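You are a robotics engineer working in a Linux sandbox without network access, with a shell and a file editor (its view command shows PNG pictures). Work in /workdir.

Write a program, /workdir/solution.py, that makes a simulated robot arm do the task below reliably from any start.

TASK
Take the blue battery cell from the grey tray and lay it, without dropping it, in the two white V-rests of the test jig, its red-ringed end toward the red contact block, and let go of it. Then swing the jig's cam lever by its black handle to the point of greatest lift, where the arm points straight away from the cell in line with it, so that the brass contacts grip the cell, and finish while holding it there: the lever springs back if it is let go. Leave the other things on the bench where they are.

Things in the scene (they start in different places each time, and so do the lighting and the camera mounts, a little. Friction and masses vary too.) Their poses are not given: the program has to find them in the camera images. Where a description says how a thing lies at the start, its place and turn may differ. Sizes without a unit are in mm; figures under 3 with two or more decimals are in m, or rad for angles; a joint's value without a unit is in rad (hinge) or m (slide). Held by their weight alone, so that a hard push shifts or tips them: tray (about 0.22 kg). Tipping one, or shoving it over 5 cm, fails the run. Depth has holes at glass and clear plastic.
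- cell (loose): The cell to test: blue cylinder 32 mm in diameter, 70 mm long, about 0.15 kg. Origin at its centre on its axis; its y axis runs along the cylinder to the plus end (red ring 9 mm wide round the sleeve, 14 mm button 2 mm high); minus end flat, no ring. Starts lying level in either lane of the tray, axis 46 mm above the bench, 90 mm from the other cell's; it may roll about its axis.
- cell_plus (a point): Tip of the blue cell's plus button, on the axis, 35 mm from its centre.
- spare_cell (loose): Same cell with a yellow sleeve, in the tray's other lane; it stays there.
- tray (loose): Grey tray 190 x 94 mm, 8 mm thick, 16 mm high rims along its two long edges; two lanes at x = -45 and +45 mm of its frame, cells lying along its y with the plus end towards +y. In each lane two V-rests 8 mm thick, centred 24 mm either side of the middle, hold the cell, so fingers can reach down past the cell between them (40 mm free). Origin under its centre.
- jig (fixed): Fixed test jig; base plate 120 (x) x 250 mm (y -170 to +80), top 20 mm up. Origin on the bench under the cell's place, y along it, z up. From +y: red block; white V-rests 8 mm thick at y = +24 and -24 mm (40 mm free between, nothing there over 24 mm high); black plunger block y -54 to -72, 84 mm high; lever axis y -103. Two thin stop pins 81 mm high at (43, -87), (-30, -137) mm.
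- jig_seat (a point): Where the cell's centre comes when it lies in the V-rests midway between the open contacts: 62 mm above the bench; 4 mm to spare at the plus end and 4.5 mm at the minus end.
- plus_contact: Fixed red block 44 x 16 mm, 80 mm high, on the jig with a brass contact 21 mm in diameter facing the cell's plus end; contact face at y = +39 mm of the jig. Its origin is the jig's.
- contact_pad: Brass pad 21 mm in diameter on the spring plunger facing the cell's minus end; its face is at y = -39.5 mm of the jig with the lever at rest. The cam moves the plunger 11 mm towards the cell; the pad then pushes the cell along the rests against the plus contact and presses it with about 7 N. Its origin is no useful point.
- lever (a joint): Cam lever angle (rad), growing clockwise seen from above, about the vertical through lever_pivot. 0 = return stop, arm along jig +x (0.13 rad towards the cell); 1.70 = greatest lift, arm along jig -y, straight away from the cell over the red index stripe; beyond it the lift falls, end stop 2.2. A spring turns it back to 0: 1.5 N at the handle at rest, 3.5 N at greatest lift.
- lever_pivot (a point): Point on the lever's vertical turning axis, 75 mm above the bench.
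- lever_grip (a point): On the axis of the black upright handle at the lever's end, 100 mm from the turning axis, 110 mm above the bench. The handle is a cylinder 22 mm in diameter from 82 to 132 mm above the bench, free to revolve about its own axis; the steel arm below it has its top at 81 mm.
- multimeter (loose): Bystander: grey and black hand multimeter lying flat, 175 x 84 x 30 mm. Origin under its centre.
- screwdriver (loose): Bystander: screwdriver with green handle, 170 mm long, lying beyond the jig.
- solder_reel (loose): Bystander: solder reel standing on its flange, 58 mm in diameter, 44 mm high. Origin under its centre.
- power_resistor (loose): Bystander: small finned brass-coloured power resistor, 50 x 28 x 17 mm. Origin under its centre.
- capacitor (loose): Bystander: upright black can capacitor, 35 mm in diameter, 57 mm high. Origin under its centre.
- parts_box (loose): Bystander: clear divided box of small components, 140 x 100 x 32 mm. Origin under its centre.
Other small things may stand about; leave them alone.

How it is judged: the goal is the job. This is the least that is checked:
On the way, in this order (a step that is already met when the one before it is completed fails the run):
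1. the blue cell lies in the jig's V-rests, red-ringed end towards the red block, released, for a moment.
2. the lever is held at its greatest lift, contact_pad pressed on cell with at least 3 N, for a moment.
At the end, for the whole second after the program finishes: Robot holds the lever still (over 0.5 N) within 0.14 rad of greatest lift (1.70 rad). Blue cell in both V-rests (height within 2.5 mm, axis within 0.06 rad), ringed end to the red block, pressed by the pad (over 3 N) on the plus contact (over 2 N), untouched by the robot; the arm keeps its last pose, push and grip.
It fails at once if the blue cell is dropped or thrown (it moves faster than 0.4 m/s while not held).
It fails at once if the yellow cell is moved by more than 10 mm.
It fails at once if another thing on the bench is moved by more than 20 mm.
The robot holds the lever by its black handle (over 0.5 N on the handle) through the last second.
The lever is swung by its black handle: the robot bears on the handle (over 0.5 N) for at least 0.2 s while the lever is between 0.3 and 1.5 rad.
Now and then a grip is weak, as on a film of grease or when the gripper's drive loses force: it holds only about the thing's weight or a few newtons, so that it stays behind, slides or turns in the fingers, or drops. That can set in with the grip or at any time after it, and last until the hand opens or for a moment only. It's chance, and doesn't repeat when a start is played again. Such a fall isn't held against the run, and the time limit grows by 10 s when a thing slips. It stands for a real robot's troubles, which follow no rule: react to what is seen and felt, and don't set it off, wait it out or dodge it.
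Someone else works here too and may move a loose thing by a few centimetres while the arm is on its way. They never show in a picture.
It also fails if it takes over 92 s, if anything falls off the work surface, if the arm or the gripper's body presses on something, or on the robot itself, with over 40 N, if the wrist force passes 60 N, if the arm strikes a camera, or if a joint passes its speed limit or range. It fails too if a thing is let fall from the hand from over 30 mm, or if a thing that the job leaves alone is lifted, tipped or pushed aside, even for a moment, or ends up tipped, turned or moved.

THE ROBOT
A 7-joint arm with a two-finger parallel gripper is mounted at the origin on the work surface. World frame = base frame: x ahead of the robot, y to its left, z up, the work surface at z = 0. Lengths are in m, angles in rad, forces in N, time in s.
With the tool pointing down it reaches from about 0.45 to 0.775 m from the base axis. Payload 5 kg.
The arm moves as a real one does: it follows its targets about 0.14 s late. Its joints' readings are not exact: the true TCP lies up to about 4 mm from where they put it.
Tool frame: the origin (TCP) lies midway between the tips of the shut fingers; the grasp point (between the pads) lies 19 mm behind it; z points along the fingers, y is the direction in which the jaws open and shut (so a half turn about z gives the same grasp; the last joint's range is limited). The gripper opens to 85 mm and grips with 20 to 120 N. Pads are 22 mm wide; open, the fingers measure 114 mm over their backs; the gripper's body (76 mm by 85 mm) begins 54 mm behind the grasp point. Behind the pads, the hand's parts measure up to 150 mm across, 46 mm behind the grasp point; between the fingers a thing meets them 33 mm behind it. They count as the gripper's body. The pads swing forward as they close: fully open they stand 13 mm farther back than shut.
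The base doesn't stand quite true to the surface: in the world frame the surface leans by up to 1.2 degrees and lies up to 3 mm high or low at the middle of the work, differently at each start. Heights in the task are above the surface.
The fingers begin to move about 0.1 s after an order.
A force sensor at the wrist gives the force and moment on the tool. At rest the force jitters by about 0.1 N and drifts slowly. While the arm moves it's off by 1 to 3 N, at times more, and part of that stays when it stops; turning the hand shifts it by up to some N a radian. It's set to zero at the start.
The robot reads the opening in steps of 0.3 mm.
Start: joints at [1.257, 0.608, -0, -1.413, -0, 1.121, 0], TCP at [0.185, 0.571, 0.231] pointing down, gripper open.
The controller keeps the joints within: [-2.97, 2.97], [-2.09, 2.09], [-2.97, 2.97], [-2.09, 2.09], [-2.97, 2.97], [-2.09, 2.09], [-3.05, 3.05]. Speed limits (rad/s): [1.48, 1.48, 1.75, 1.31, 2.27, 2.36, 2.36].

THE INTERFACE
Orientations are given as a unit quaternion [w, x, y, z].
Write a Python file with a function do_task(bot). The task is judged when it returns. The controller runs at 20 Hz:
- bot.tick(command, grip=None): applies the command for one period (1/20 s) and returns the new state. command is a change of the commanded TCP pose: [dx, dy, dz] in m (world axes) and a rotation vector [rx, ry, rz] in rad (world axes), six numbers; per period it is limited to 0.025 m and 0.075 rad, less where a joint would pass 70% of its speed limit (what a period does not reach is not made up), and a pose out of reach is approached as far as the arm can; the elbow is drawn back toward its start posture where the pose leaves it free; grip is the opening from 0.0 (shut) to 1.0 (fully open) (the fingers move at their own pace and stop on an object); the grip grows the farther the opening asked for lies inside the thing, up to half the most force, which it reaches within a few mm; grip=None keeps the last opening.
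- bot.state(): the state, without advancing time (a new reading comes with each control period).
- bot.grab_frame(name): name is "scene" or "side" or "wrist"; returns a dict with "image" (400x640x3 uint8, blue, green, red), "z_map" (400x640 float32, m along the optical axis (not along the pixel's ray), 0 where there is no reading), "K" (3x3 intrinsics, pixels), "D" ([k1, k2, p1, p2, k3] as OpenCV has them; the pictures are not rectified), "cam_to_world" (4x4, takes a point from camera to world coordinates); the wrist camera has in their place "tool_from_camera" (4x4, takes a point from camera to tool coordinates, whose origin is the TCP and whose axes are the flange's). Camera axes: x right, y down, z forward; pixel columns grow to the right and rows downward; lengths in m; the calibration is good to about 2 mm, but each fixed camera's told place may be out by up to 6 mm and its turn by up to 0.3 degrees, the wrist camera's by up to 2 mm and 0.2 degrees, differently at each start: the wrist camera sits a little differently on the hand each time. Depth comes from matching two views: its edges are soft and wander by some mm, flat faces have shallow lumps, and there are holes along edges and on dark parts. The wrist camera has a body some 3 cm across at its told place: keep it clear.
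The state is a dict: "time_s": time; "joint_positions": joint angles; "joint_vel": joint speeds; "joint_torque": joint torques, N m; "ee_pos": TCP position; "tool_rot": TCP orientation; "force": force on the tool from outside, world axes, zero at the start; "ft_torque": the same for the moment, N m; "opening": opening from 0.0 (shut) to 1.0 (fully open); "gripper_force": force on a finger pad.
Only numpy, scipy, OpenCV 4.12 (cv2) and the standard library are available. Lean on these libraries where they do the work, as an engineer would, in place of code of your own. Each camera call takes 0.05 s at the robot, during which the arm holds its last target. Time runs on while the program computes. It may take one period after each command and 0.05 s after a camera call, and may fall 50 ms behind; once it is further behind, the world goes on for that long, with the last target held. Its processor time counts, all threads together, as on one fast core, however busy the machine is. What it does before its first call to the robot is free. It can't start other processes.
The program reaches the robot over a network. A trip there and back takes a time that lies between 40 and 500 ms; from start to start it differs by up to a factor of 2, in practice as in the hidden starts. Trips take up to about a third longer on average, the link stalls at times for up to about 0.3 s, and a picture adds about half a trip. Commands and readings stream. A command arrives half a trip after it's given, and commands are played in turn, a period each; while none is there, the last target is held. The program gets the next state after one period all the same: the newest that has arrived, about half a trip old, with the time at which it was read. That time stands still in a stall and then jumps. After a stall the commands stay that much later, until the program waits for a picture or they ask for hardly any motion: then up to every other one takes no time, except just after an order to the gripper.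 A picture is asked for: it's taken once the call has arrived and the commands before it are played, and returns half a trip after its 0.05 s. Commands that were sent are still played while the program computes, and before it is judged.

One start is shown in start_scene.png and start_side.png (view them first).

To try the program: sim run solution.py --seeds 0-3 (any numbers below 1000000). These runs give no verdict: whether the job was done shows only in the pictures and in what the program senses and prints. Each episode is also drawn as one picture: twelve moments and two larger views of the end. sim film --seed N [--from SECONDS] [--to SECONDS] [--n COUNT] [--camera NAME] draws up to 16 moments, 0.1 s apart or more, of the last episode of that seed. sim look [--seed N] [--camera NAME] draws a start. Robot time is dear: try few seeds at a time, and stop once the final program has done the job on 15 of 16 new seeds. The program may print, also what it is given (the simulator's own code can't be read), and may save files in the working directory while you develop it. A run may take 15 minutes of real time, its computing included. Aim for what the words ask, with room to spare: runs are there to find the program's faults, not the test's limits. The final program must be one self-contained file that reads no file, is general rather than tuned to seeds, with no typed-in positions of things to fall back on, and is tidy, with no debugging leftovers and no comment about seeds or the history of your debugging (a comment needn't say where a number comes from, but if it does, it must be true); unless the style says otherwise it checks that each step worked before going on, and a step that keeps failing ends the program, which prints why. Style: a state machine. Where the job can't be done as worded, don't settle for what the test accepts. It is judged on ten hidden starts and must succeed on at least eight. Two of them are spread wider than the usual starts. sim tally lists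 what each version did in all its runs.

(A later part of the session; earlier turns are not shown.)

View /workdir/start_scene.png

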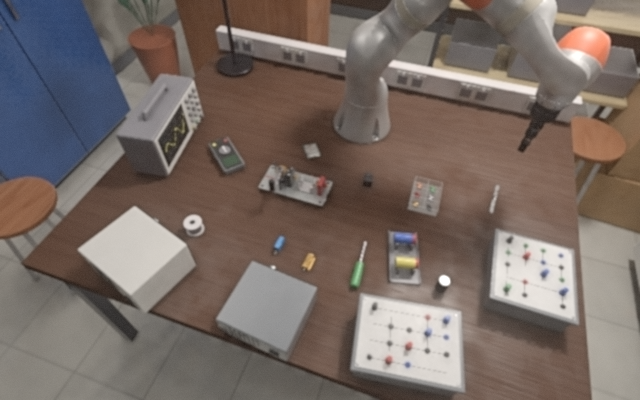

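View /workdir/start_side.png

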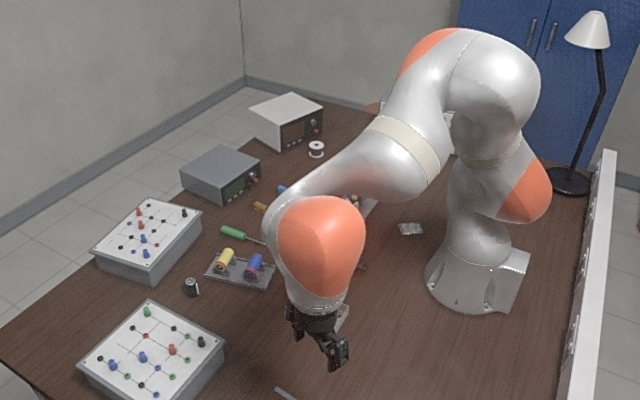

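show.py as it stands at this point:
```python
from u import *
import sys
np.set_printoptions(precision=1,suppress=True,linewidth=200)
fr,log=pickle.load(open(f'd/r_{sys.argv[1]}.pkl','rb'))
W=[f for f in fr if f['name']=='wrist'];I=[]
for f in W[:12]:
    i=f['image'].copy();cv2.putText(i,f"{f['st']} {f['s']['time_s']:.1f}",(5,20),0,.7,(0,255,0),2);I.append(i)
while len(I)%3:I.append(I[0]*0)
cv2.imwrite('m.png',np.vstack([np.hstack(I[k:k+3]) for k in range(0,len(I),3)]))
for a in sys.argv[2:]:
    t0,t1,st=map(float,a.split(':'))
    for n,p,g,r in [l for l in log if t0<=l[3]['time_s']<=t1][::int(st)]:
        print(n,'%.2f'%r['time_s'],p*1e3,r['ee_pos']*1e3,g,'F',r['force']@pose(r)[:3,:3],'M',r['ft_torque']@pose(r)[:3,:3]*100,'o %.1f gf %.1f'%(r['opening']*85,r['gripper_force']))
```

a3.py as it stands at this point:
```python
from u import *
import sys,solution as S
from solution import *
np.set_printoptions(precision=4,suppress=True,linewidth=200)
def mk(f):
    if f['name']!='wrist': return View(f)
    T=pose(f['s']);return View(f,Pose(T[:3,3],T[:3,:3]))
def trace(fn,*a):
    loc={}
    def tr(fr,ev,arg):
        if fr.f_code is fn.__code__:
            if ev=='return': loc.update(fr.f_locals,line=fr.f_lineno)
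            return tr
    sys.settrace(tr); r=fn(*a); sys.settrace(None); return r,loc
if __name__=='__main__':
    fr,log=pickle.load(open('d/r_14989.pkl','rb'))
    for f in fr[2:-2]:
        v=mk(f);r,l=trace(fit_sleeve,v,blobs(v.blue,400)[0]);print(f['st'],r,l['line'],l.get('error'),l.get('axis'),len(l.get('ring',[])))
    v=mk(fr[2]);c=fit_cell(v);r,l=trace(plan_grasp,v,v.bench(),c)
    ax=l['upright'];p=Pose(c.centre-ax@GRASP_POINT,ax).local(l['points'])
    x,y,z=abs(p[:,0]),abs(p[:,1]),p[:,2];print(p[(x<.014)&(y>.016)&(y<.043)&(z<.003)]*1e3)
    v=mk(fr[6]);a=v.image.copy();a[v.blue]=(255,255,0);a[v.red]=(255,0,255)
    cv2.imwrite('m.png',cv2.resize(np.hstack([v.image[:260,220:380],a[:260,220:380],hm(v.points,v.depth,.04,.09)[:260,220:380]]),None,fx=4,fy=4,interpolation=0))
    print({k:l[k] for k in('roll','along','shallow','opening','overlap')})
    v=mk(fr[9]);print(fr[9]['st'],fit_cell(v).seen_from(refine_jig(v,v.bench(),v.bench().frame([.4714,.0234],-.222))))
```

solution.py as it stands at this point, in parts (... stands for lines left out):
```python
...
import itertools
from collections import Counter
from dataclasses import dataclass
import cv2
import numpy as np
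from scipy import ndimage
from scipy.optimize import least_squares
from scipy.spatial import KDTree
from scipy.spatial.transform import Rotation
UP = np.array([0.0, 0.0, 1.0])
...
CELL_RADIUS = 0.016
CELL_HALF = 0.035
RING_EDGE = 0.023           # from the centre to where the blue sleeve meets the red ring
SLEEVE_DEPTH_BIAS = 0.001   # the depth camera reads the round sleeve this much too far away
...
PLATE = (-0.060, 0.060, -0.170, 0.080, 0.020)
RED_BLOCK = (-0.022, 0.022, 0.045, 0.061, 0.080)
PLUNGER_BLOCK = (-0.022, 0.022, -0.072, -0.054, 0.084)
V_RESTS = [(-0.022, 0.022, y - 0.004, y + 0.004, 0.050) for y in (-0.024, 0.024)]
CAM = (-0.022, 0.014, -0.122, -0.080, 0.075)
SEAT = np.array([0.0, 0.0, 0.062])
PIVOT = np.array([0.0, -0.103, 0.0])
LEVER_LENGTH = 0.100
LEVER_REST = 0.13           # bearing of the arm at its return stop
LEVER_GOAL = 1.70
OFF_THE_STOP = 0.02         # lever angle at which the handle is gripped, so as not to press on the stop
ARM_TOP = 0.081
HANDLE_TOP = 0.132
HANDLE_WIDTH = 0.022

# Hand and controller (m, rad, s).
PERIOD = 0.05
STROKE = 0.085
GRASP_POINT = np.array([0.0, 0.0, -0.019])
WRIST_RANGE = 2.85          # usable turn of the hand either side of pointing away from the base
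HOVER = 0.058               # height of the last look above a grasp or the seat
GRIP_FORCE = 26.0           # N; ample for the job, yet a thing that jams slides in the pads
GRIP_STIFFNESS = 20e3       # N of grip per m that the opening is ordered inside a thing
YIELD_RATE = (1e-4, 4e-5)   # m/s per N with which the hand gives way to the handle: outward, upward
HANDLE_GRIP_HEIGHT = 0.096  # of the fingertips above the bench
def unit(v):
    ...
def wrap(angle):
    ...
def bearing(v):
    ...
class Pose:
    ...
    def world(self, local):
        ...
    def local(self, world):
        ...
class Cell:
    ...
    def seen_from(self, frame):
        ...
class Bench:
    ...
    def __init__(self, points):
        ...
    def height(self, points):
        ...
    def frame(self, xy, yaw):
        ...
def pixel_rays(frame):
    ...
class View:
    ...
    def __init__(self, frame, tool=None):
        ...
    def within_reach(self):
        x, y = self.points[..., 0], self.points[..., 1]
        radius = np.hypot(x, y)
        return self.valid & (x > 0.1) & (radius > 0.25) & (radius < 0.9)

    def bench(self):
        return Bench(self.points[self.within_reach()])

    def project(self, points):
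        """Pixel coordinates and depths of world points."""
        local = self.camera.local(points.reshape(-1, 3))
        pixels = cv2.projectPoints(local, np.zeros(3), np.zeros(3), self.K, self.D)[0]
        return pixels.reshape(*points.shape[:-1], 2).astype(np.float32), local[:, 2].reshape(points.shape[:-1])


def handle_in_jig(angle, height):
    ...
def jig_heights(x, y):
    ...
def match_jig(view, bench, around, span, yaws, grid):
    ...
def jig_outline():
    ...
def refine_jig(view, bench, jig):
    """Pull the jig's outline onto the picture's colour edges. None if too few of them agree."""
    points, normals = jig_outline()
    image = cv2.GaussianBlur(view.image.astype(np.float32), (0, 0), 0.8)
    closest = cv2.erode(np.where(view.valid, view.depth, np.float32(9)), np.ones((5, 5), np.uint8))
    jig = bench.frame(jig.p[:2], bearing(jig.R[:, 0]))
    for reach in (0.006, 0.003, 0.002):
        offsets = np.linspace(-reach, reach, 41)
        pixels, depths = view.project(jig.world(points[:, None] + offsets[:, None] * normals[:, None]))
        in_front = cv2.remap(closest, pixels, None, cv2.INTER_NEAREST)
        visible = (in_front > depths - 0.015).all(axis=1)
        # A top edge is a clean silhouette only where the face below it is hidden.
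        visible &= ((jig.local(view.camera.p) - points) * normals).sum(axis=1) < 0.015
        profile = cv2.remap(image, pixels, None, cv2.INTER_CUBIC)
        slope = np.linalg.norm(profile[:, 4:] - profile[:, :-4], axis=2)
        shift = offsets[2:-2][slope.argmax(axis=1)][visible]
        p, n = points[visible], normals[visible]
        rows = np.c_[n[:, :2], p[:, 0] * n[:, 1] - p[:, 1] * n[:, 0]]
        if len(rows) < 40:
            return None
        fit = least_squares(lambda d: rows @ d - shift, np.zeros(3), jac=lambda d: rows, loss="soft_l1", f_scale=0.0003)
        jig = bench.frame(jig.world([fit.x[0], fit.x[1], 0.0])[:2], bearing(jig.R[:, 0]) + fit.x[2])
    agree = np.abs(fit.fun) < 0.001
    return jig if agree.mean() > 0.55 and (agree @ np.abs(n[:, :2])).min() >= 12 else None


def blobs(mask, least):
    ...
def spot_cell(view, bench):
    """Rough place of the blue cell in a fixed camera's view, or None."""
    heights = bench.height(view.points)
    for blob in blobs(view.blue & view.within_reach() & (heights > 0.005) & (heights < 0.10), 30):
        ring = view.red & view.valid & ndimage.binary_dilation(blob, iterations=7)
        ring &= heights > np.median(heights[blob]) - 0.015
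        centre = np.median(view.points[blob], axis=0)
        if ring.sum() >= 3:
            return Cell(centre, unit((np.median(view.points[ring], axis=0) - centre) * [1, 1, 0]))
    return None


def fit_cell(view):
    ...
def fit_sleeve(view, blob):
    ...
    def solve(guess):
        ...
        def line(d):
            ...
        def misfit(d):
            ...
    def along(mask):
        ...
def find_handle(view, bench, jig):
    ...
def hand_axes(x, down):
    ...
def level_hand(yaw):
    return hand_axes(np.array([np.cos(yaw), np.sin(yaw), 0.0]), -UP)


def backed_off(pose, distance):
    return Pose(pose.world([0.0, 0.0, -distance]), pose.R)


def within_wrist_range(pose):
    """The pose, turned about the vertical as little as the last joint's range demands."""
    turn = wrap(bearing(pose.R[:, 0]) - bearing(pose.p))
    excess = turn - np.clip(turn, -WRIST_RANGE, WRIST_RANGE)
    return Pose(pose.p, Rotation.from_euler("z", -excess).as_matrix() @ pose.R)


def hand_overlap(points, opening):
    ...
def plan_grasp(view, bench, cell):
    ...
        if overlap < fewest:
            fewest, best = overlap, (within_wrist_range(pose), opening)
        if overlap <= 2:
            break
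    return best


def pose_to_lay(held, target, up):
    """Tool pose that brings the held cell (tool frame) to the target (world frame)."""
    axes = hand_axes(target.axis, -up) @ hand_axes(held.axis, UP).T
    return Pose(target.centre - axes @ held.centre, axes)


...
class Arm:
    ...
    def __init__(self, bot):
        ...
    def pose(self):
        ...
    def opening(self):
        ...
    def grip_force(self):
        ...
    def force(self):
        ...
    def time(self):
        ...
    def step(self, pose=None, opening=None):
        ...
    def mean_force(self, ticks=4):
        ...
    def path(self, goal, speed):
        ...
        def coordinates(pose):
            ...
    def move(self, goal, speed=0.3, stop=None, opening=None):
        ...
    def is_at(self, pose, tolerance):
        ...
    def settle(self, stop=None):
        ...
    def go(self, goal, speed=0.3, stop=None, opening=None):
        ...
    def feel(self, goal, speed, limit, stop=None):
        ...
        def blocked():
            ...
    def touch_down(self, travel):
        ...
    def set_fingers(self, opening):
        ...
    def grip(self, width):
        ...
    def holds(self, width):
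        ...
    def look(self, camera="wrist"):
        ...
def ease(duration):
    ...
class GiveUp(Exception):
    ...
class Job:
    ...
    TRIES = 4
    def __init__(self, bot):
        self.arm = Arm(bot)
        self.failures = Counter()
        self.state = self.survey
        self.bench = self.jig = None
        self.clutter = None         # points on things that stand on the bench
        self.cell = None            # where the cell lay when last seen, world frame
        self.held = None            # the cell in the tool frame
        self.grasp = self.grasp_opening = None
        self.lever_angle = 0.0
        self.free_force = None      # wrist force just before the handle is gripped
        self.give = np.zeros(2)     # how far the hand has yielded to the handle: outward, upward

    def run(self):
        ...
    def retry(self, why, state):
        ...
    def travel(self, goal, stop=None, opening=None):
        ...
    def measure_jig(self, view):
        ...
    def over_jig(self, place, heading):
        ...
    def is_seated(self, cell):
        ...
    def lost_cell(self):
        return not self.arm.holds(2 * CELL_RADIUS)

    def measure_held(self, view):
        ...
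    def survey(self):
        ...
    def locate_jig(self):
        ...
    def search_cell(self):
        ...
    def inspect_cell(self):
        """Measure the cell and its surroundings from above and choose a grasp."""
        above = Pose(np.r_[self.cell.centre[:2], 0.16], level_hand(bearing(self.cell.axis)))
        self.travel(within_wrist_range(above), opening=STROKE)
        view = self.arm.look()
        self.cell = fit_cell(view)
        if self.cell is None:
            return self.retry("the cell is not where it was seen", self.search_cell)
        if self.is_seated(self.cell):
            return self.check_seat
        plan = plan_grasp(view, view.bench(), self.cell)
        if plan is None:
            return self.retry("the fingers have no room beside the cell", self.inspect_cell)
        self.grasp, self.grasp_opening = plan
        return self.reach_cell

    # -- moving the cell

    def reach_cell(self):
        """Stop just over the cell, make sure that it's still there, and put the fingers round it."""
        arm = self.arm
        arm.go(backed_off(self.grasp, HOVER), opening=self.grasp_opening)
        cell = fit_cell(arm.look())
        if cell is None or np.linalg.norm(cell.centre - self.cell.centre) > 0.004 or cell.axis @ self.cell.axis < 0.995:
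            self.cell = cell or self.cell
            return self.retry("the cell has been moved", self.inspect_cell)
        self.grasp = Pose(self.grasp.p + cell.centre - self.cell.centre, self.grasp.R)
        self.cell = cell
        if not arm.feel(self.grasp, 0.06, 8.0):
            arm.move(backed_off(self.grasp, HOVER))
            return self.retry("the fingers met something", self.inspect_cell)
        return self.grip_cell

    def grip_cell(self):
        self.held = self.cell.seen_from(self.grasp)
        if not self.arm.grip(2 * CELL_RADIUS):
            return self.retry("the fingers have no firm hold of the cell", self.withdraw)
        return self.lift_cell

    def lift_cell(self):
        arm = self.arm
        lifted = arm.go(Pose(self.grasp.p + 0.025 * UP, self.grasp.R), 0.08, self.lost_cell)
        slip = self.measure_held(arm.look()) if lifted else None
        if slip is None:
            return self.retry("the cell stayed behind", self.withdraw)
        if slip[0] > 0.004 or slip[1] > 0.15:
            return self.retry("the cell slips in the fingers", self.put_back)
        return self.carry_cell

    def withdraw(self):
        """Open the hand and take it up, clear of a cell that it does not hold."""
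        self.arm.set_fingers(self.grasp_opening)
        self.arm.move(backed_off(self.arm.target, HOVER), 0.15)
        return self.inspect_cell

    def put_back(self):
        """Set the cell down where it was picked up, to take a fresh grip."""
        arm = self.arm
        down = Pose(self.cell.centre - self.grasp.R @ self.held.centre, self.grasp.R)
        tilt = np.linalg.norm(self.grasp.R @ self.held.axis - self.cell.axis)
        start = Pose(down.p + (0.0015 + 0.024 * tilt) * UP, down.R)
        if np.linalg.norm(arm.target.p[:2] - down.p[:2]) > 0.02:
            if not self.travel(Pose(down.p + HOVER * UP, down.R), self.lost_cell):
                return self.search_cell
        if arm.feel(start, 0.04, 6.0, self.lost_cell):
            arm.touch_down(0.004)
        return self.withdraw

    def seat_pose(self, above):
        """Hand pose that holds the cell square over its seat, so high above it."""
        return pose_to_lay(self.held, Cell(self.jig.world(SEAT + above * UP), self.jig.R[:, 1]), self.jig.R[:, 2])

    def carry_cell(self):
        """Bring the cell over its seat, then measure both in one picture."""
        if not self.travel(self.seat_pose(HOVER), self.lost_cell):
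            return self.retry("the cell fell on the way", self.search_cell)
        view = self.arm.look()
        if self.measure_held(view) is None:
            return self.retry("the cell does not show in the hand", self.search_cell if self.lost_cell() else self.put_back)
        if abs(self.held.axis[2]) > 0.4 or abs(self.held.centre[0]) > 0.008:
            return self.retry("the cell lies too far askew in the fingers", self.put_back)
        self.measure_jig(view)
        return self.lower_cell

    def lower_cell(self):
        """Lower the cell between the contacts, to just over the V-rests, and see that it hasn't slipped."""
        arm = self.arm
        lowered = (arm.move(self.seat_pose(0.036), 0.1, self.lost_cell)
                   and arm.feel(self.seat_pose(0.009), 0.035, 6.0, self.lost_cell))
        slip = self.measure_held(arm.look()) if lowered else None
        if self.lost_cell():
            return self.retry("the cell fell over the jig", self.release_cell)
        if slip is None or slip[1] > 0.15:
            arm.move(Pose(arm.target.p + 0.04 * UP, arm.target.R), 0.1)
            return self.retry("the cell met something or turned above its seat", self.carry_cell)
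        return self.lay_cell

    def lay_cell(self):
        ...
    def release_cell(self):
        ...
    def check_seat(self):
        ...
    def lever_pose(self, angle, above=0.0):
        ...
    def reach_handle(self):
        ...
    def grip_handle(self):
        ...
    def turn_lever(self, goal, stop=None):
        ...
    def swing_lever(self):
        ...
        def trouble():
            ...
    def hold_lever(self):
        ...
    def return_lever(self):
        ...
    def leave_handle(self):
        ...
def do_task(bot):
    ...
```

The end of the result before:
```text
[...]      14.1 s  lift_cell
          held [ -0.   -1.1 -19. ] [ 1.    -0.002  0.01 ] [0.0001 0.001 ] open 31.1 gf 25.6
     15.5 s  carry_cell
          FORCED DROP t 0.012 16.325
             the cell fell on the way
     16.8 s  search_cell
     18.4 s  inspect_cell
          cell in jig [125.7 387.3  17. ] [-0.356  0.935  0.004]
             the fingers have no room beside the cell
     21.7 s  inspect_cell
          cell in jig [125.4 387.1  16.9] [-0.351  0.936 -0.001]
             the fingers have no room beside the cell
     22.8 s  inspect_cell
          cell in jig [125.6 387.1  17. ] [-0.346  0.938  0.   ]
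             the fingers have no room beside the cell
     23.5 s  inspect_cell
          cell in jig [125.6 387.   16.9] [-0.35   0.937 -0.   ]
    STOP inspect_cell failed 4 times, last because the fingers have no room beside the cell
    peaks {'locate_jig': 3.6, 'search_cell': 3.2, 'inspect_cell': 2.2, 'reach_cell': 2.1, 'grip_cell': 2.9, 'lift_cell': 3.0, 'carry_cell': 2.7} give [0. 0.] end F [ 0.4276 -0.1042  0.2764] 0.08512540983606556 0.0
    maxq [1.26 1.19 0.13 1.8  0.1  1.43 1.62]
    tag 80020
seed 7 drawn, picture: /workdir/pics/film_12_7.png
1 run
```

```bash
cd /workdir; python3 show.py 25508 29.2:30.4:2| cut -c1-170; cp m.png m2.png;  python3 show.py 80020; python3 -c "
from a3 import *
fr,log=pickle.load(open('d/r_80020.pkl','rb'))
for n,p,g,r in log:
    if abs(r['joint_vel']/[1.48,1.48,1.75,1.31,2.27,2.36,2.36]).max()>.6: print(n,r['time_s'],p,r['ee_pos'],r['joint_vel'])
v=mk(fr[0]);b=v.bench();h=b.height(v.points)
for bl in blobs(v.blue&v.within_reach(),20): print(bl.sum(),np.median(h[bl]),np.median(v.points[bl],0),h[(v.red&ndimage.binary_dilation(bl,iterations=7))])
"
```

View /workdir/m.png

View /workdir/m2.png

```text
grip_cell 29.22 [ 413.5 -138.5   10.5] [ 413.4 -138.5   10.6] 0.3588235294117647 F [ 1.4 -1.   0. ] M [ 3.1  3.1 -2.2] o 59.9 gf 0.0
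grip_cell 29.31 [ 413.5 -138.5   10.5] [ 413.4 -138.5   10.6] None F [ 1.8 -1.1 -0.1] M [ 3.2  3.4 -2.5] o 59.9 gf 0.0
grip_cell 29.41 [ 413.5 -138.5   10.5] [ 413.5 -138.5   10.5] None F [ 1.6 -1.  -0.2] M [ 2.8  3.6 -3.1] o 59.9 gf 0.0
grip_cell 29.52 [ 413.5 -138.5   10.5] [ 413.5 -138.5   10.5] None F [ 1.5 -1.  -0.1] M [ 2.8  3.5 -3.1] o 56.4 gf 0.0
grip_cell 29.61 [ 413.5 -138.5   10.5] [ 413.5 -138.5   10.5] None F [ 1.6 -1.1  0. ] M [ 2.4  3.1 -2.7] o 43.3 gf 0.0
grip_cell 29.71 [ 413.5 -138.5   10.5] [ 413.5 -138.5   10.7] None F [  5.7  -0.6 -24.1] M [-15.2  92.4   5.5] o 31.4 gf 41.6
grip_cell 29.77 [ 413.5 -138.5   10.5] [ 413.5 -138.5   10.8] None F [  5.3  -0.3 -19.4] M [-13.8  77.6   5. ] o 31.4 gf 43.0
grip_cell 29.92 [ 413.5 -138.5   10.5] [ 413.5 -138.5   10.8] None F [  5.   -0.3 -19.2] M [-13.5  76.5   4.8] o 31.4 gf 43.0
lift_cell 30.02 [ 413.5 -138.5   12.9] [ 413.5 -138.5   10.8] None F [  5.   -0.5 -19. ] M [-14.1  76.4   4.2] o 31.4 gf 43.0
lift_cell 30.12 [ 413.5 -138.5   19.2] [ 413.5 -138.5   10.8] None F [  5.   -0.1 -19.3] M [-13.9  76.9   4.4] o 31.4 gf 43.0
lift_cell 30.20 [ 413.5 -138.5   26.9] [ 413.5 -138.5   10.8] None F [  4.9  -0.2 -17.7] M [-14.2  73.5   4.5] o 31.4 gf 43.0
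lift_cell 30.30 [ 413.5 -138.5   33.1] [ 413.4 -138.5   11.5] None F [ 1.7 -1.5  1.9] M [ 4.   3.7 -1.7] o 31.4 gf 41.9
inspect_cell 19.2167 [0.6487 0.3669 0.1784] [0.594  0.2937 0.2178] [ 0.1435  0.5998 -0.0253  0.803   0.0306  0.2046  0.3524]
inspect_cell 19.2583 [0.6548 0.376  0.1738] [0.6    0.3011 0.2137] [ 0.1412  0.5889 -0.0263  0.7983  0.0322  0.2132  0.3413]
inspect_cell 19.3083 [0.66   0.3841 0.1698] [0.607  0.3098 0.2089] [ 0.1407  0.6002 -0.0313  0.8355  0.0362  0.2371  0.3425]
inspect_cell 19.3583 [0.6645 0.391  0.1663] [0.614  0.3186 0.2041] [ 0.1391  0.6119 -0.0316  0.8701  0.0367  0.26    0.3429]
inspect_cell 19.4 [0.6679 0.3965 0.1636] [0.6197 0.326  0.2001] [ 0.1362  0.6152 -0.0318  0.8885  0.0383  0.2757  0.3393]
inspect_cell 19.4667 [0.6705 0.4006 0.1616] [0.6284 0.3377 0.194 ] [ 0.1284  0.6097 -0.0308  0.9051  0.0368  0.2978  0.3278]
inspect_cell 19.5167 [0.672  0.4031 0.1604] [0.6345 0.3462 0.1896] [ 0.1208  0.6008 -0.0291  0.9097  0.0349  0.3103  0.3171]
inspect_cell 19.5583 [0.6725 0.4039 0.16  ] [0.6393 0.353  0.1861] [ 0.1152  0.5942 -0.0277  0.9125  0.0348  0.3209  0.3068]
inspect_cell 19.5667 [0.6725 0.4039 0.16  ] [0.6402 0.3544 0.1854] [ 0.1143  0.5914 -0.0269  0.9124  0.0339  0.3226  0.305 ]
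inspect_cell 19.6167 [0.6725 0.4039 0.16  ] [0.6456 0.3623 0.1814] [ 0.1058  0.5814 -0.0226  0.9111  0.0291  0.3311  0.2919]
inspect_cell 19.6917 [0.6725 0.4039 0.16  ] [0.6528 0.3732 0.1758] [ 0.0863  0.5317 -0.0091  0.8519  0.0176  0.3217  0.2584]
194 0.05206004429282287 [0.5616 0.3514 0.061 ] [-0.0005  0.0019 -0.0056  1.1302  1.1302  1.1302  0.0006  1.1302  1.1302  1.1302  0.0059  1.1302  1.1302  0.0095  0.0035  0.0477  1.1302  1.1302  0.006   1.1302  1.1302  0.0077 -0.0003  0.0315
  0.0191  0.007  -0.0038  0.0319  0.0171  1.1302  0.0012  0.03    0.018   1.1302 -0.0017  0.025   1.1302  0.0044 -0.0007  1.1302 -0.0064]
28 0.09722181539068844 [0.558  0.6959 0.112 ] []
```

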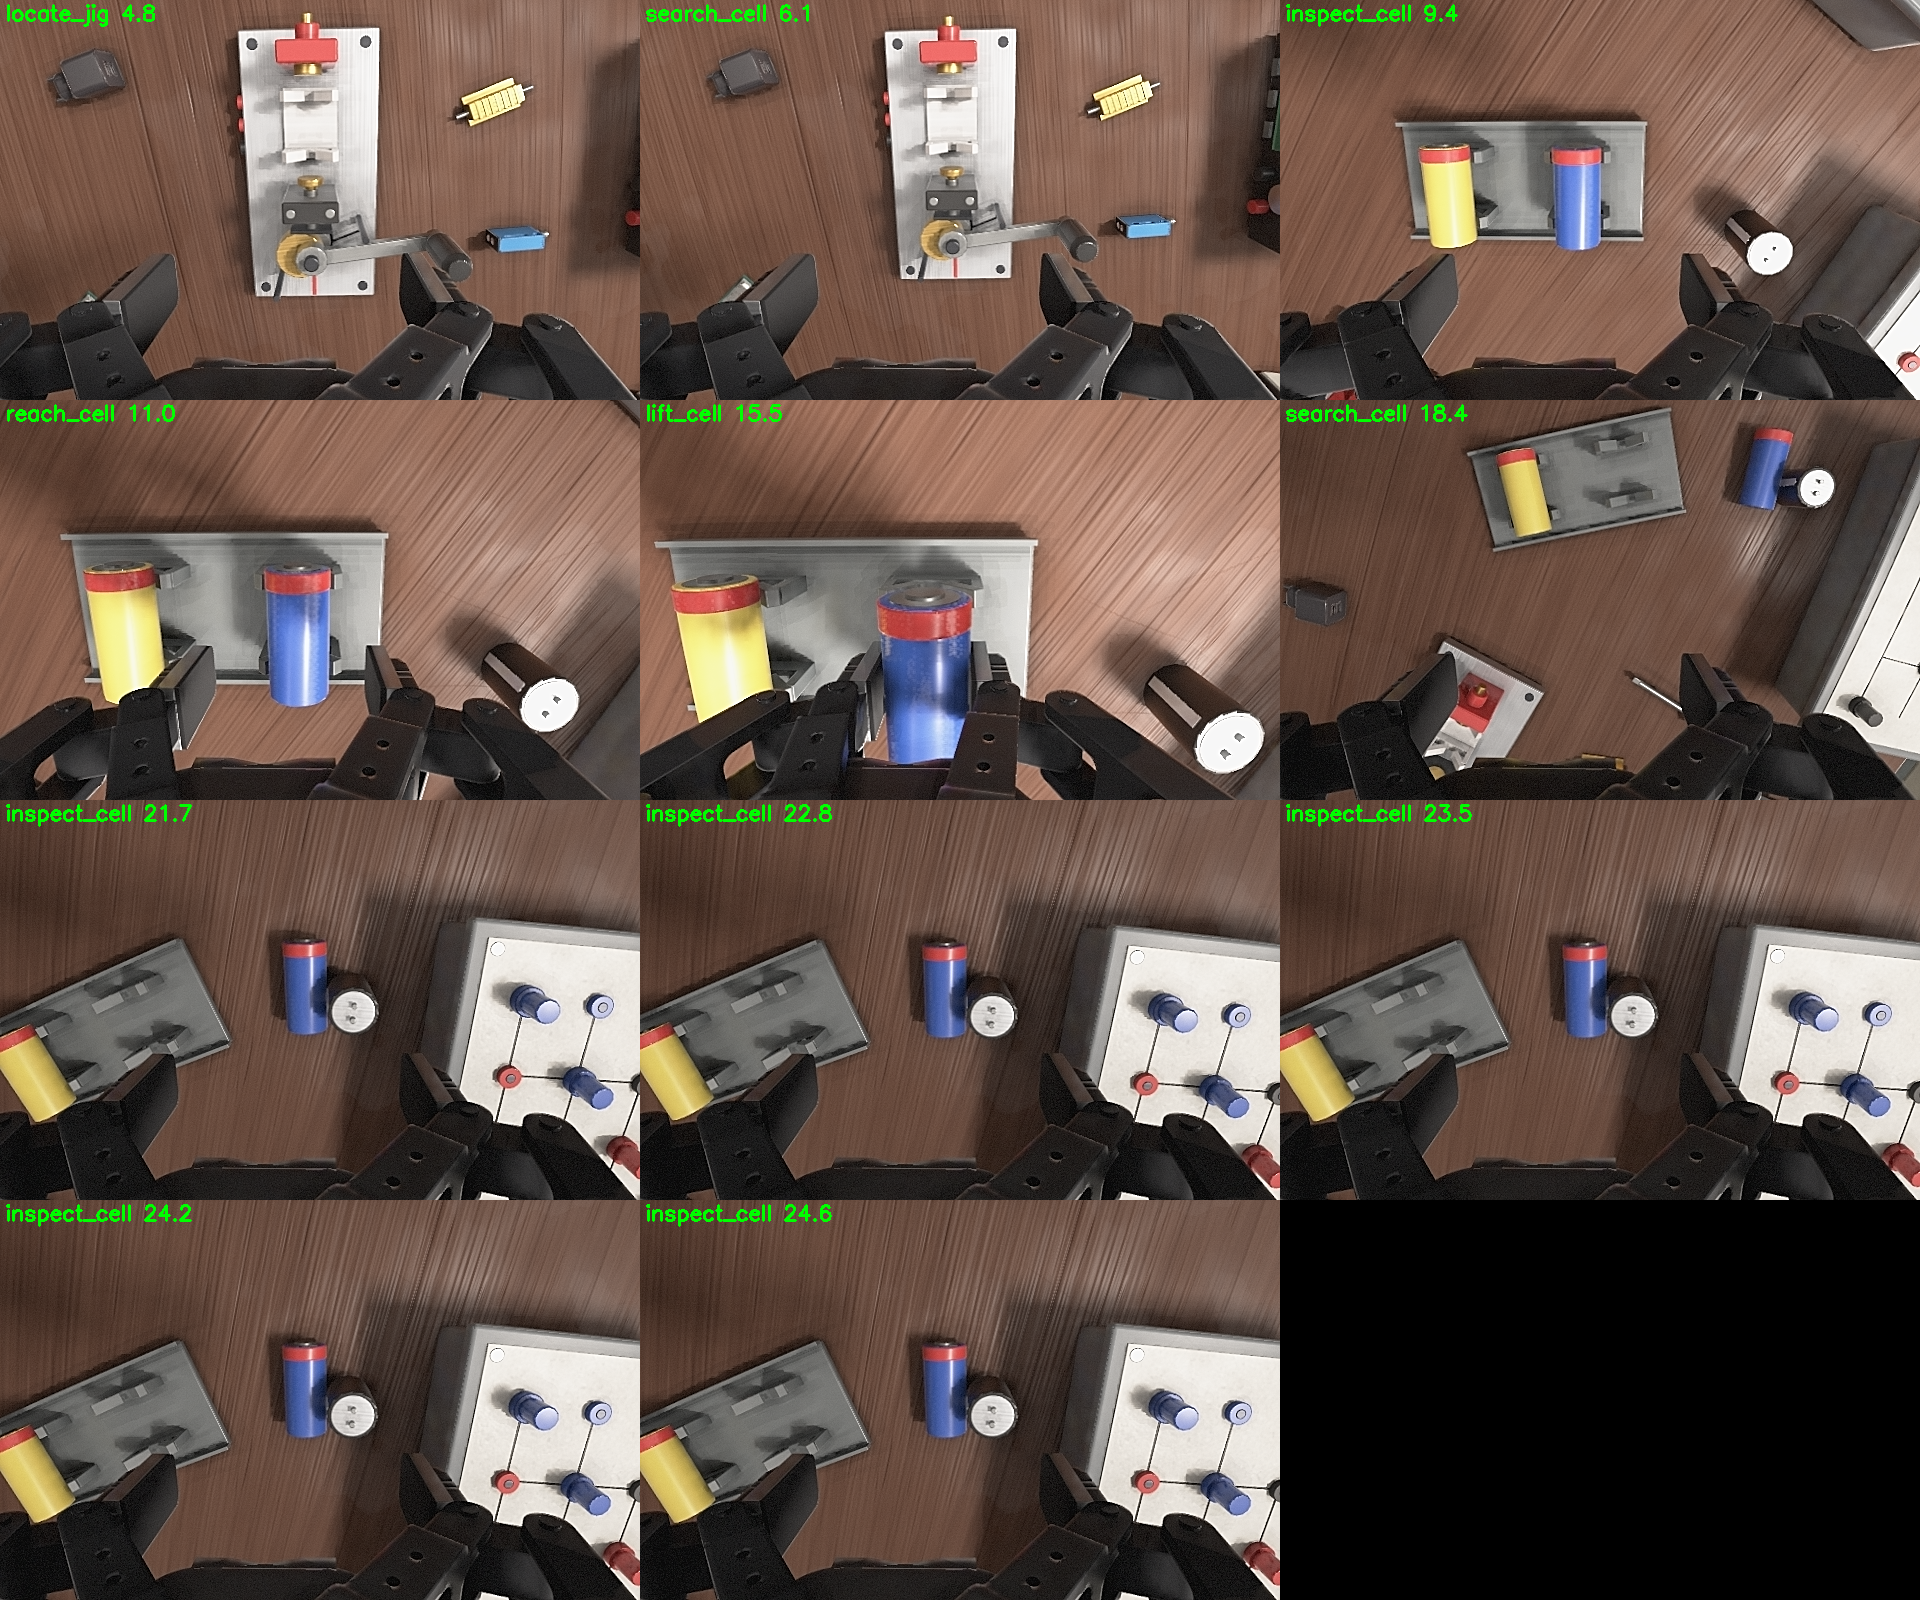

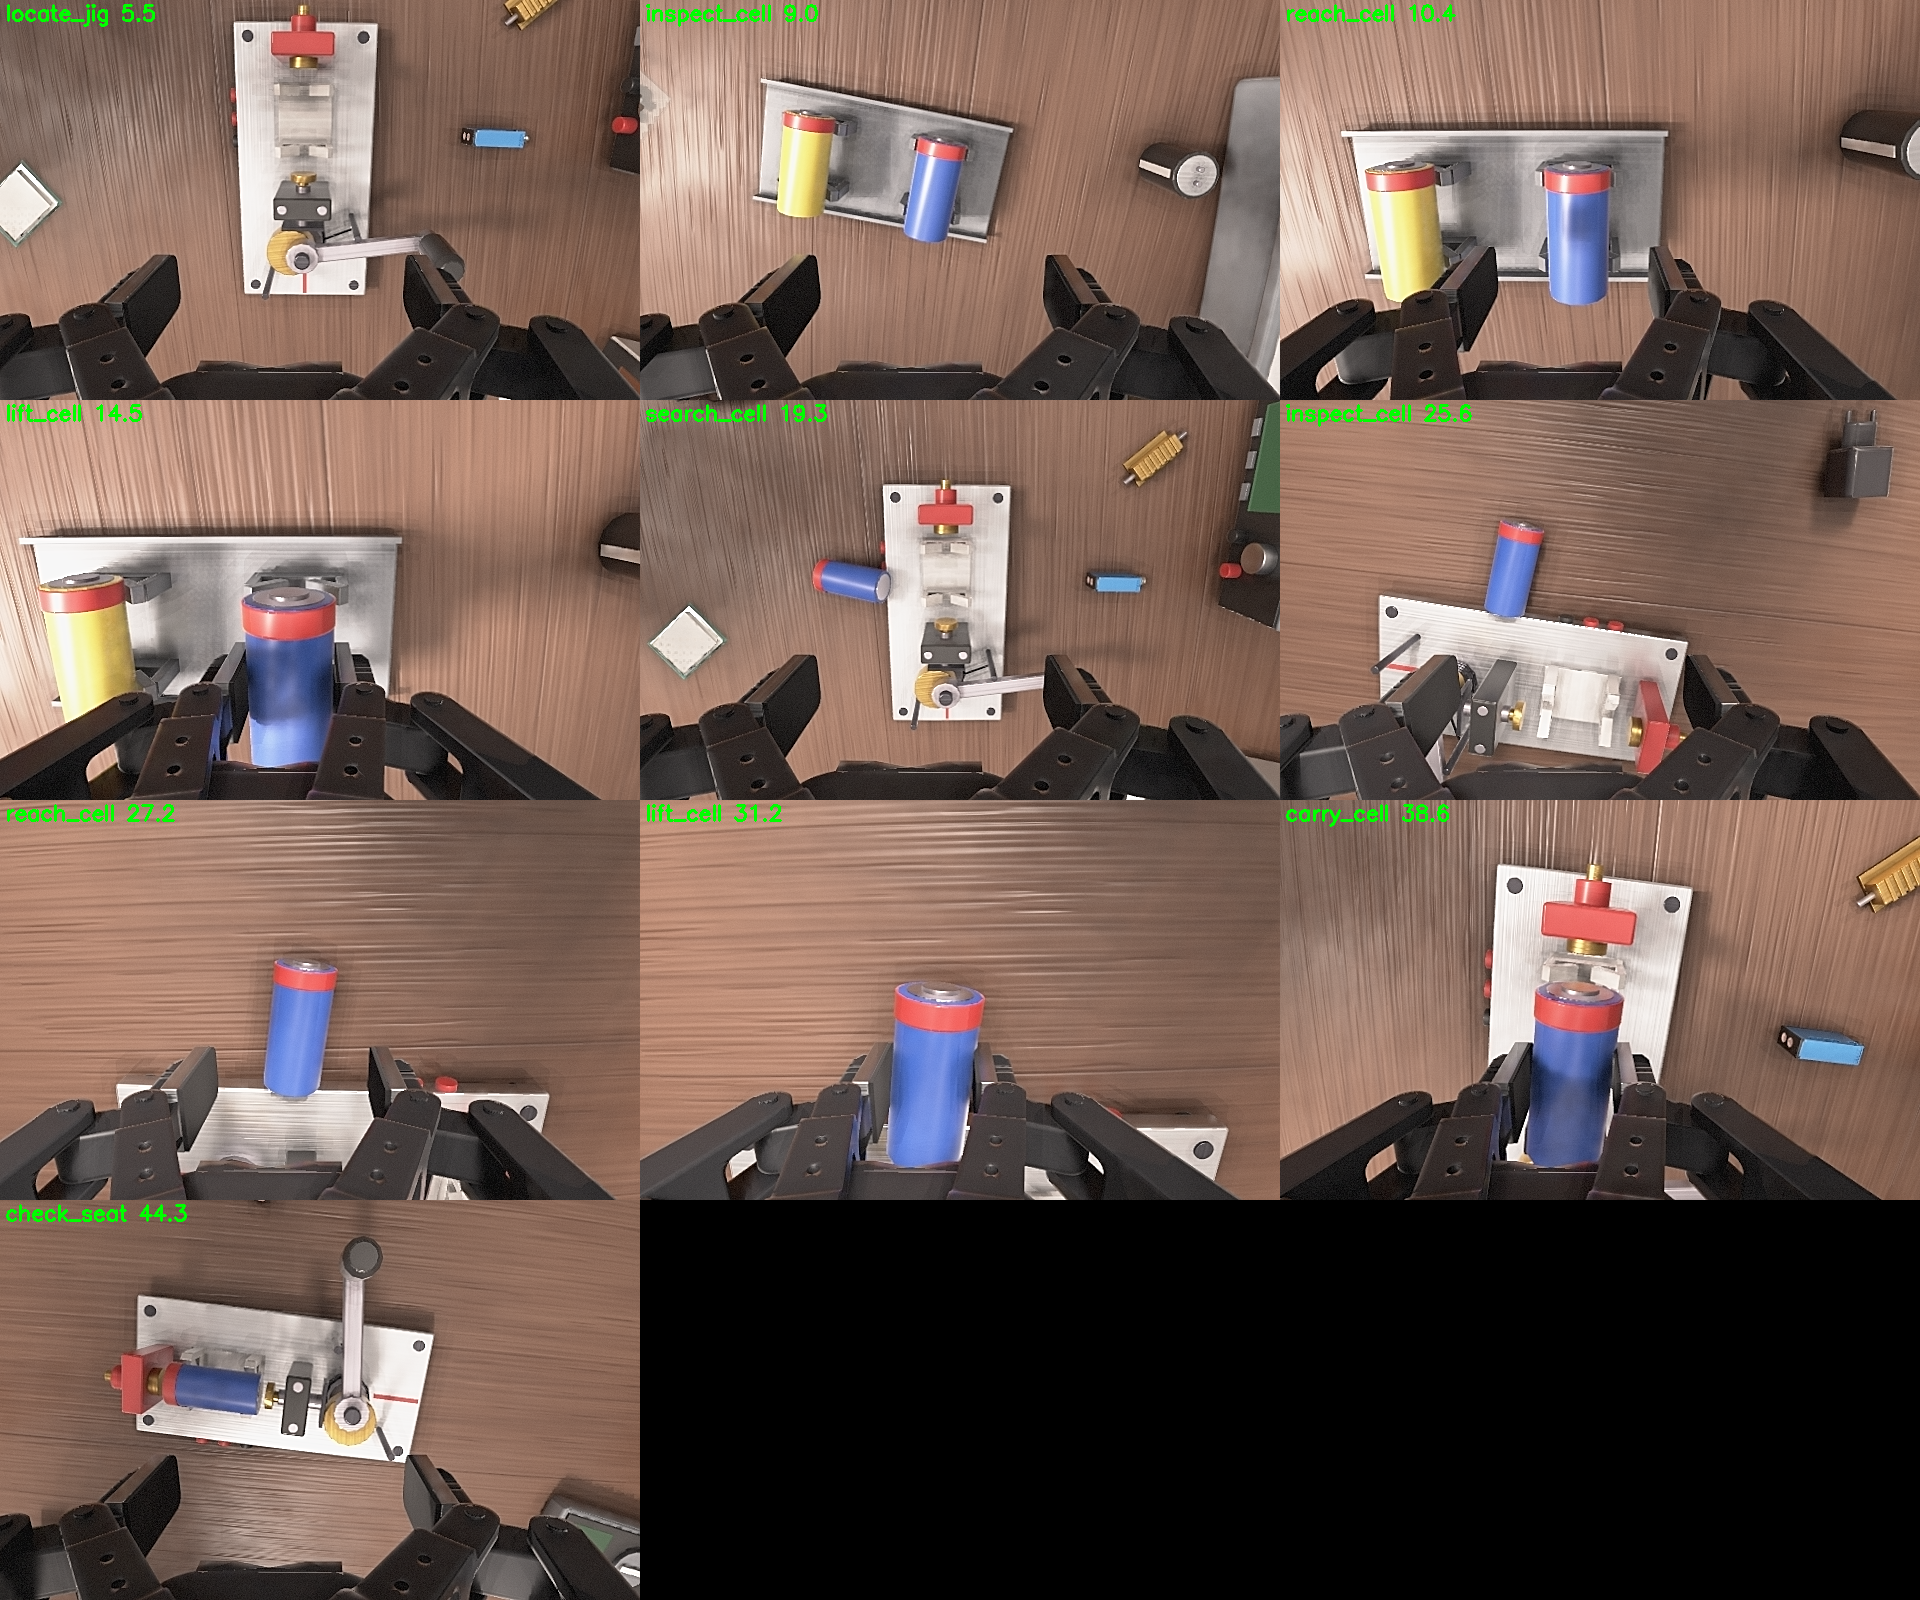

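```bash
cd /workdir; python3 - <<'E'
s=open('solution.py').read()
def rep(a,b,n=1):
    global s
    assert s.count(a)==n,(a,s.count(a)); s=s.replace(a,b)
def between(a,b,new):
    global s
    i=s.index(a);j=s.index(b,i); s=s[:i]+new+s[j:]
rep('''    def project(self, points):''','''    def at_level(self, mask, z):
        """Where the rays of these pixels meet a horizontal plane."""
        rays = self.rays[mask]
        return self.camera.p + rays * (z - self.camera.p[2]) / rays[:, 2:]

    def project(self, points):''')
between("        ring = view.red & view.valid & ndimage","    return None\n\n\ndef fit_cell",'''        ring = view.red & ndimage.binary_dilation(blob, iterations=7)
        if ring.sum() >= 3:
            centre = np.median(view.points[blob], axis=0)
            return Cell(centre, unit(np.median(view.at_level(ring, centre[2]), axis=0) - centre))
''')
between("def within_wrist_range(","def pose_to_lay",'''def wrist_excess(pose):
    """Turn about the vertical by which the pose lies beyond the last joint's range."""
    turn = wrap(bearing(pose.R[:, 0]) - bearing(pose.p))
    return turn - np.clip(turn, -WRIST_RANGE, WRIST_RANGE)


def within_wrist_range(pose):
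    return Pose(pose.p, Rotation.from_euler("z", -wrist_excess(pose)).as_matrix() @ pose.R)


@dataclass
class Grasp:
    pose: Pose
    opening: float              # with which the hand comes in
    endwise: bool = False       # by the two ends instead of round the sleeve

    @property
    def width(self):
        return 2 * (CELL_HALF if self.endwise else CELL_RADIUS)

    @property
    def tip(self):
        """Tool z of the fingertips once they grip; the pads stand back when they are far apart."""
        return -0.007 if self.endwise else 0.0

    def clears(self, bench):
        side = self.opening / 2 + 0.007
        corners = [[x, y, self.tip] for x in (-0.011, 0.011) for y in (-side, side)]
        return bench.height(self.pose.world(corners)).min() > 0.004

    def overlap(self, points):
        """Number of points in the way of the hand as it comes in along its fingers."""
        local = self.pose.local(points)
        x, y, z = np.abs(local[:, 0]), np.abs(local[:, 1]), local[:, 2]
        pads = (x < 0.014) & (y > self.width / 2) & (y < self.opening / 2 + 0.013) & (z < self.tip + 0.003)
        links = (x < 0.022) & (y < self.opening / 2 + 0.030) & (z < self.tip - 0.036)
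        knuckles = (x < 0.024) & (y < 0.078) & (z < -0.055)
        body = (x < 0.045) & (y < 0.048) & (z < -0.068)
        camera = (x < 0.090) & (y < 0.035) & (z < -0.120)
        return np.count_nonzero(pads | links | knuckles | body | camera)


def obstacles(view, bench, cell):
    """Points on the things round the cell."""
    # Leave out the hand and the cell, each with the fringe of false depths round it.
    hand = view.valid & (view.tool.local(view.points)[..., 2] < 0.004)
    ignore = cv2.dilate(hand.astype(np.uint8), np.ones((21, 21), np.uint8))
    for pixel, depth in zip(*view.project(cell.centre + np.linspace(-0.027, 0.027, 7)[:, None] * cell.axis)):
        cv2.circle(ignore, tuple(pixel.astype(int).tolist()), int(view.K[0, 0] * CELL_RADIUS / depth) + 7, 1, -1)
    ignore[1::2] = ignore[:, 1::2] = 1
    # A wide hole in the depth is taken for clear plastic.
    clear = cv2.morphologyEx((~view.valid).astype(np.uint8), cv2.MORPH_OPEN, np.ones((9, 9), np.uint8)) > 0
    level = cell.centre[2] - bench.height(cell.centre) + CLEAR_BOX_HEIGHT
    points = np.vstack([view.points[view.valid & (ignore == 0)], view.at_level(clear & (ignore == 0), level)])
    points = points[(bench.height(points) > 0.005) & (np.linalg.norm(points - cell.centre, axis=1) < 0.14)]
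    return points[::1 + len(points) // 5000]


def grasp_options(bench, cell):
    """Grasps of the cell, the most central and upright first and the endwise ones last.

    Round the sleeve, tool x points to the plus end, so that the wrist camera sees the held cell's ring.
    """
    rise = cell.axis @ bench.normal
    lean = np.clip(np.arcsin(rise), -0.6, 0.6)
    axis = unit(cell.axis - rise * bench.normal) * np.cos(lean) + bench.normal * np.sin(lean)
    rolls = (0.0, 0.25, -0.25, 0.5, -0.5)
    rolled = {roll: hand_axes(axis, -bench.normal) @ Rotation.from_euler("x", roll).as_matrix() for roll in rolls}

    options = itertools.product(rolls, (0.0, 0.006, -0.006), (0.0, 0.0075, 0.012), (0.060, 0.050, 0.041))
    for roll, along, shallow, opening in sorted(
            options, key=lambda o: 3 * abs(o[0]) + 150 * abs(o[1]) + 100 * o[2] - 40 * o[3]):
        pose = Pose(cell.centre + along * cell.axis - rolled[roll] @ GRASP_POINT, rolled[roll])
        yield Grasp(within_wrist_range(backed_off(pose, shallow)), opening)

    for roll, shallow, turn in itertools.product(rolls, (0.002, 0.007), (np.pi / 2, -np.pi / 2)):
        axes = rolled[roll] @ Rotation.from_euler("z", turn).as_matrix()
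        pose = backed_off(Pose(cell.centre - axes @ GRASP_POINT, axes), shallow)
        if abs(rise) < 0.6 and not wrist_excess(pose):
            yield Grasp(pose, STROKE, endwise=True)


def plan_grasp(view, cell):
    """The first grasp with room for the hand, or None."""
    bench = view.bench()
    points = obstacles(view, bench, cell)
    return next((g for g in grasp_options(bench, cell) if g.clears(bench) and g.overlap(points) <= 4), None)


''')
rep('''
# Hand and controller''','''
CLEAR_BOX_HEIGHT = 0.032

# Hand and controller''')
rep('''        self.grasp = self.grasp_opening = None
''','''        self.lane = None            # where the cell lay in the tray, world frame
        self.grasp = None
''')
rep("return not self.arm.holds(2 * CELL_RADIUS)","return not self.arm.holds(self.grasp.width)")
rep('''        plan = plan_grasp(view, view.bench(), self.cell)
        if plan is None:
            return self.retry("the fingers have no room beside the cell", self.inspect_cell)
        self.grasp, self.grasp_opening = plan
''','''        self.grasp = plan_grasp(view, self.cell)
        if self.grasp is None:
            return self.retry("the fingers have no room round the cell", self.inspect_cell)
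''')
between("    def reach_cell(","    def seat_pose(",'''    def reach_cell(self):
        """Stop just over the cell, make sure that it's still there, and put the fingers round it."""
        arm, grasp = self.arm, self.grasp
        self.travel(backed_off(grasp.pose, HOVER), opening=grasp.opening)
        cell = fit_cell(arm.look())
        if cell is None or np.linalg.norm(cell.centre - self.cell.centre) > 0.006 or cell.axis @ self.cell.axis < 0.995:
            self.cell = cell or self.cell
            return self.retry("the cell has been moved", self.inspect_cell)
        grasp.pose.p += cell.centre - self.cell.centre
        self.cell = cell
        if not arm.feel(grasp.pose, 0.06, 8.0):
            return self.retry("the fingers met something", self.withdraw)
        return self.grip_cell

    def grip_cell(self):
        self.held = self.cell.seen_from(self.grasp.pose)
        self.lane = self.lane or self.cell
        if not self.arm.grip(self.grasp.width):
            return self.retry("the fingers have no firm hold of the cell", self.withdraw)
        return self.lift_cell

    def lift_cell(self):
        arm = self.arm
        if not arm.go(raised(self.grasp.pose, 0.025), 0.08, self.lost_cell):
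            return self.retry("the cell stayed behind", self.withdraw)
        slip = self.measure_held(arm.look())
        if self.lost_cell():
            return self.retry("the cell fell back", self.withdraw)
        if self.grasp.endwise:
            return self.return_to_tray
        if slip is None or slip[0] > 0.005 or slip[1] > 0.2:
            return self.retry("the cell slips in the fingers", self.put_back)
        return self.carry_cell

    def withdraw(self):
        """Open the hand and take it up, clear of the cell."""
        self.arm.set_fingers(self.grasp.opening)
        self.arm.move(backed_off(self.arm.target, HOVER), 0.15)
        return self.inspect_cell

    def set_down(self, pose, margin):
        """Lower the held cell to so far above the hand pose, and from there until it is borne."""
        if self.arm.feel(raised(pose, margin), 0.04, 6.0, self.lost_cell):
            self.arm.touch_down(margin + 0.003)

    def put_back(self):
        """Set the cell down where it was just picked up, to take a fresh grip."""
        axes = self.grasp.pose.R
        tilt = np.linalg.norm(axes @ self.held.axis - self.cell.axis)
        self.set_down(Pose(self.cell.centre - axes @ self.held.centre, axes), 0.002 + 0.024 * tilt)
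        return self.withdraw

    def return_to_tray(self):
        """Lay a cell that is held the wrong way for the jig in its lane, to take a fresh grip."""
        places = [Cell(self.lane.centre, sense * self.lane.axis) for sense in (1, -1)]
        self.cell = min(places, key=lambda c: abs(wrist_excess(pose_to_lay(self.held, c, UP))))
        pose = pose_to_lay(self.held, self.cell, UP)
        if not self.travel(raised(pose, 0.035), self.lost_cell):
            return self.retry("the cell fell on the way", self.search_cell)
        self.set_down(pose, 0.004)
        return self.withdraw

''')
rep('''def wrist_excess(''','''def raised(pose, distance):
    return Pose(pose.p + distance * UP, pose.R)


def wrist_excess(''')
rep('''            return self.retry("the cell does not show in the hand", self.search_cell if self.lost_cell() else self.put_back)''',
'''            fallback = self.search_cell if self.lost_cell() else self.return_to_tray
            return self.retry("the cell does not show in the hand", fallback)''')
rep('''too far askew in the fingers", self.put_back)''','''too far askew in the fingers", self.return_to_tray)''')
rep("abs(self.held.centre[0]) > 0.008","abs(self.held.centre[0]) > 0.0075")
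rep("arm.move(Pose(arm.target.p + 0.04 * UP, arm.target.R), 0.1)","arm.move(raised(arm.target, 0.04), 0.1)")
rep("        return Cell(centre, unit(np","        return Cell(centre, unit(np")
open('solution.py','w').write(s)
E
cat > a5.py <<'E'
from a3 import *
import glob,time
for fn in sorted(glob.glob('d/r_*.pkl')):
    fr,log=pickle.load(open(fn,'rb'));v=mk(fr[0]);print(fn,spot_cell(v,v.bench()))
    for f in fr:
        if f['st']=='inspect_cell' and f['name']=='wrist':
            v=mk(f);c=fit_cell(v);t=time.time();g=plan_grasp(v,c)
            print('   ',c.axis,g and (g.opening,g.endwise,c.seen_from(g.pose).centre,g.pose.R[:,2],g.overlap(obstacles(v,v.bench(),c))),'%.2f'%(time.time()-t))
E
python3 a5.py
```

```text
d/r_11575.pkl Cell(centre=array([0.3898, 0.2516, 0.058 ], dtype=float32), axis=array([-0.2131,  0.977 ,  0.    ]))
    [0.2345 0.972  0.0163] (0.06, False, array([-0.   ,  0.   , -0.019]), array([-0.0015,  0.0172, -0.9999]), np.int64(0)) 0.09
    [0.2229 0.9746 0.0223] (0.06, False, array([ 0.   , -0.   , -0.019]), array([-0.0003,  0.023 , -0.9997]), np.int64(0)) 0.06
    [0.4889 0.8721 0.0187] (0.06, False, array([-0.    , -0.    , -0.0115]), array([ 0.0007,  0.021 , -0.9998]), np.int64(0)) 0.07
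d/r_14989.pkl Cell(centre=array([0.4786, 0.2808, 0.059 ], dtype=float32), axis=array([0.6528, 0.7576, 0.    ]))
    [ 0.5946  0.804  -0.0059] (0.06, False, array([-0.   ,  0.   , -0.019]), array([-0.0106,  0.0005, -0.9999]), np.int64(0)) 0.08
d/r_25508.pkl Cell(centre=array([0.5452, 0.3643, 0.056 ], dtype=float32), axis=array([0.07  , 0.9975, 0.    ]))
    [0.0834 0.9965 0.0047] (0.06, False, array([ 0.   , -0.   , -0.019]), array([-0.0159,  0.0061, -0.9999]), np.int64(0)) 0.07
    [-0.985   0.1725  0.01  ] (0.06, False, array([ 0.    , -0.    , -0.0115]), array([-0.01  , -0.0002, -1.    ]), np.int64(0)) 0.07
d/r_40282.pkl Cell(centre=array([0.4786, 0.2808, 0.059 ], dtype=float32), axis=array([0.6528, 0.7576, 0.    ]))
    [ 0.6005  0.7996 -0.0072] (0.06, False, array([ 0.   ,  0.   , -0.019]), array([-0.0113, -0.0005, -0.9999]), np.int64(0)) 0.10
    [ 0.6016  0.7987 -0.0147] (0.06, False, array([-0.   ,  0.   , -0.019]), array([-0.016 , -0.0064, -0.9999]), np.int64(0)) 0.11
d/r_57795.pkl Cell(centre=array([0.4938, 0.2281, 0.047 ], dtype=float32), axis=array([0.0002, 1.    , 0.    ]))
    [-0.0764  0.997  -0.0096] (0.06, False, array([ 0.   , -0.   , -0.019]), array([-0.0178, -0.011 , -0.9998]), np.int64(0)) 0.09
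d/r_80020.pkl Cell(centre=array([0.5616, 0.3514, 0.061 ], dtype=float32), axis=array([-0.6265,  0.7795,  0.    ]))
    [-0.5684  0.8226  0.0157] (0.06, False, array([-0.   , -0.   , -0.019]), array([ 0.0043,  0.0221, -0.9997]), np.int64(0)) 0.11
    [-0.2353  0.9718  0.0168] (0.085, True, array([-0.   , -0.   , -0.012]), array([ 0.2488,  0.0769, -0.9655]), np.int64(0)) 0.12
    [-0.2301  0.9731  0.0119] (0.085, True, array([ 0.   , -0.   , -0.017]), array([ 0.2502,  0.071 , -0.9656]), np.int64(0)) 0.12
    [-0.2252  0.9742  0.0128] (0.085, True, array([ 0.   ,  0.   , -0.017]), array([ 0.2505,  0.0705, -0.9655]), np.int64(0)) 0.12
    [-0.2293  0.9733  0.0123] (0.085, True, array([-0.   , -0.   , -0.012]), array([ 0.2502,  0.0712, -0.9656]), np.int64(0)) 0.11
    [-0.2324  0.9726  0.01  ] (0.085, True, array([ 0.   , -0.   , -0.017]), array([ 0.2504,  0.0698, -0.9656]), np.int64(0)) 0.11
d/r_96316.pkl Cell(centre=array([0.5372, 0.2987, 0.0514], dtype=float32), axis=array([0.3978, 0.9175, 0.    ]))
    [0.4951 0.8687 0.0138] (0.06, False, array([-0.   ,  0.   , -0.019]), array([ 0.0044,  0.0134, -0.9999]), np.int64(0)) 0.09
d/r_98509.pkl Cell(centre=array([0.6228, 0.262 , 0.0528], dtype=float32), axis=array([0.1548, 0.9879, 0.    ]))
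    [0.2206 0.9753 0.0124] (0.06, False, array([ 0.   ,  0.   , -0.019]), array([ 0.0183,  0.0086, -0.9998]), np.int64(0)) 0.07
```

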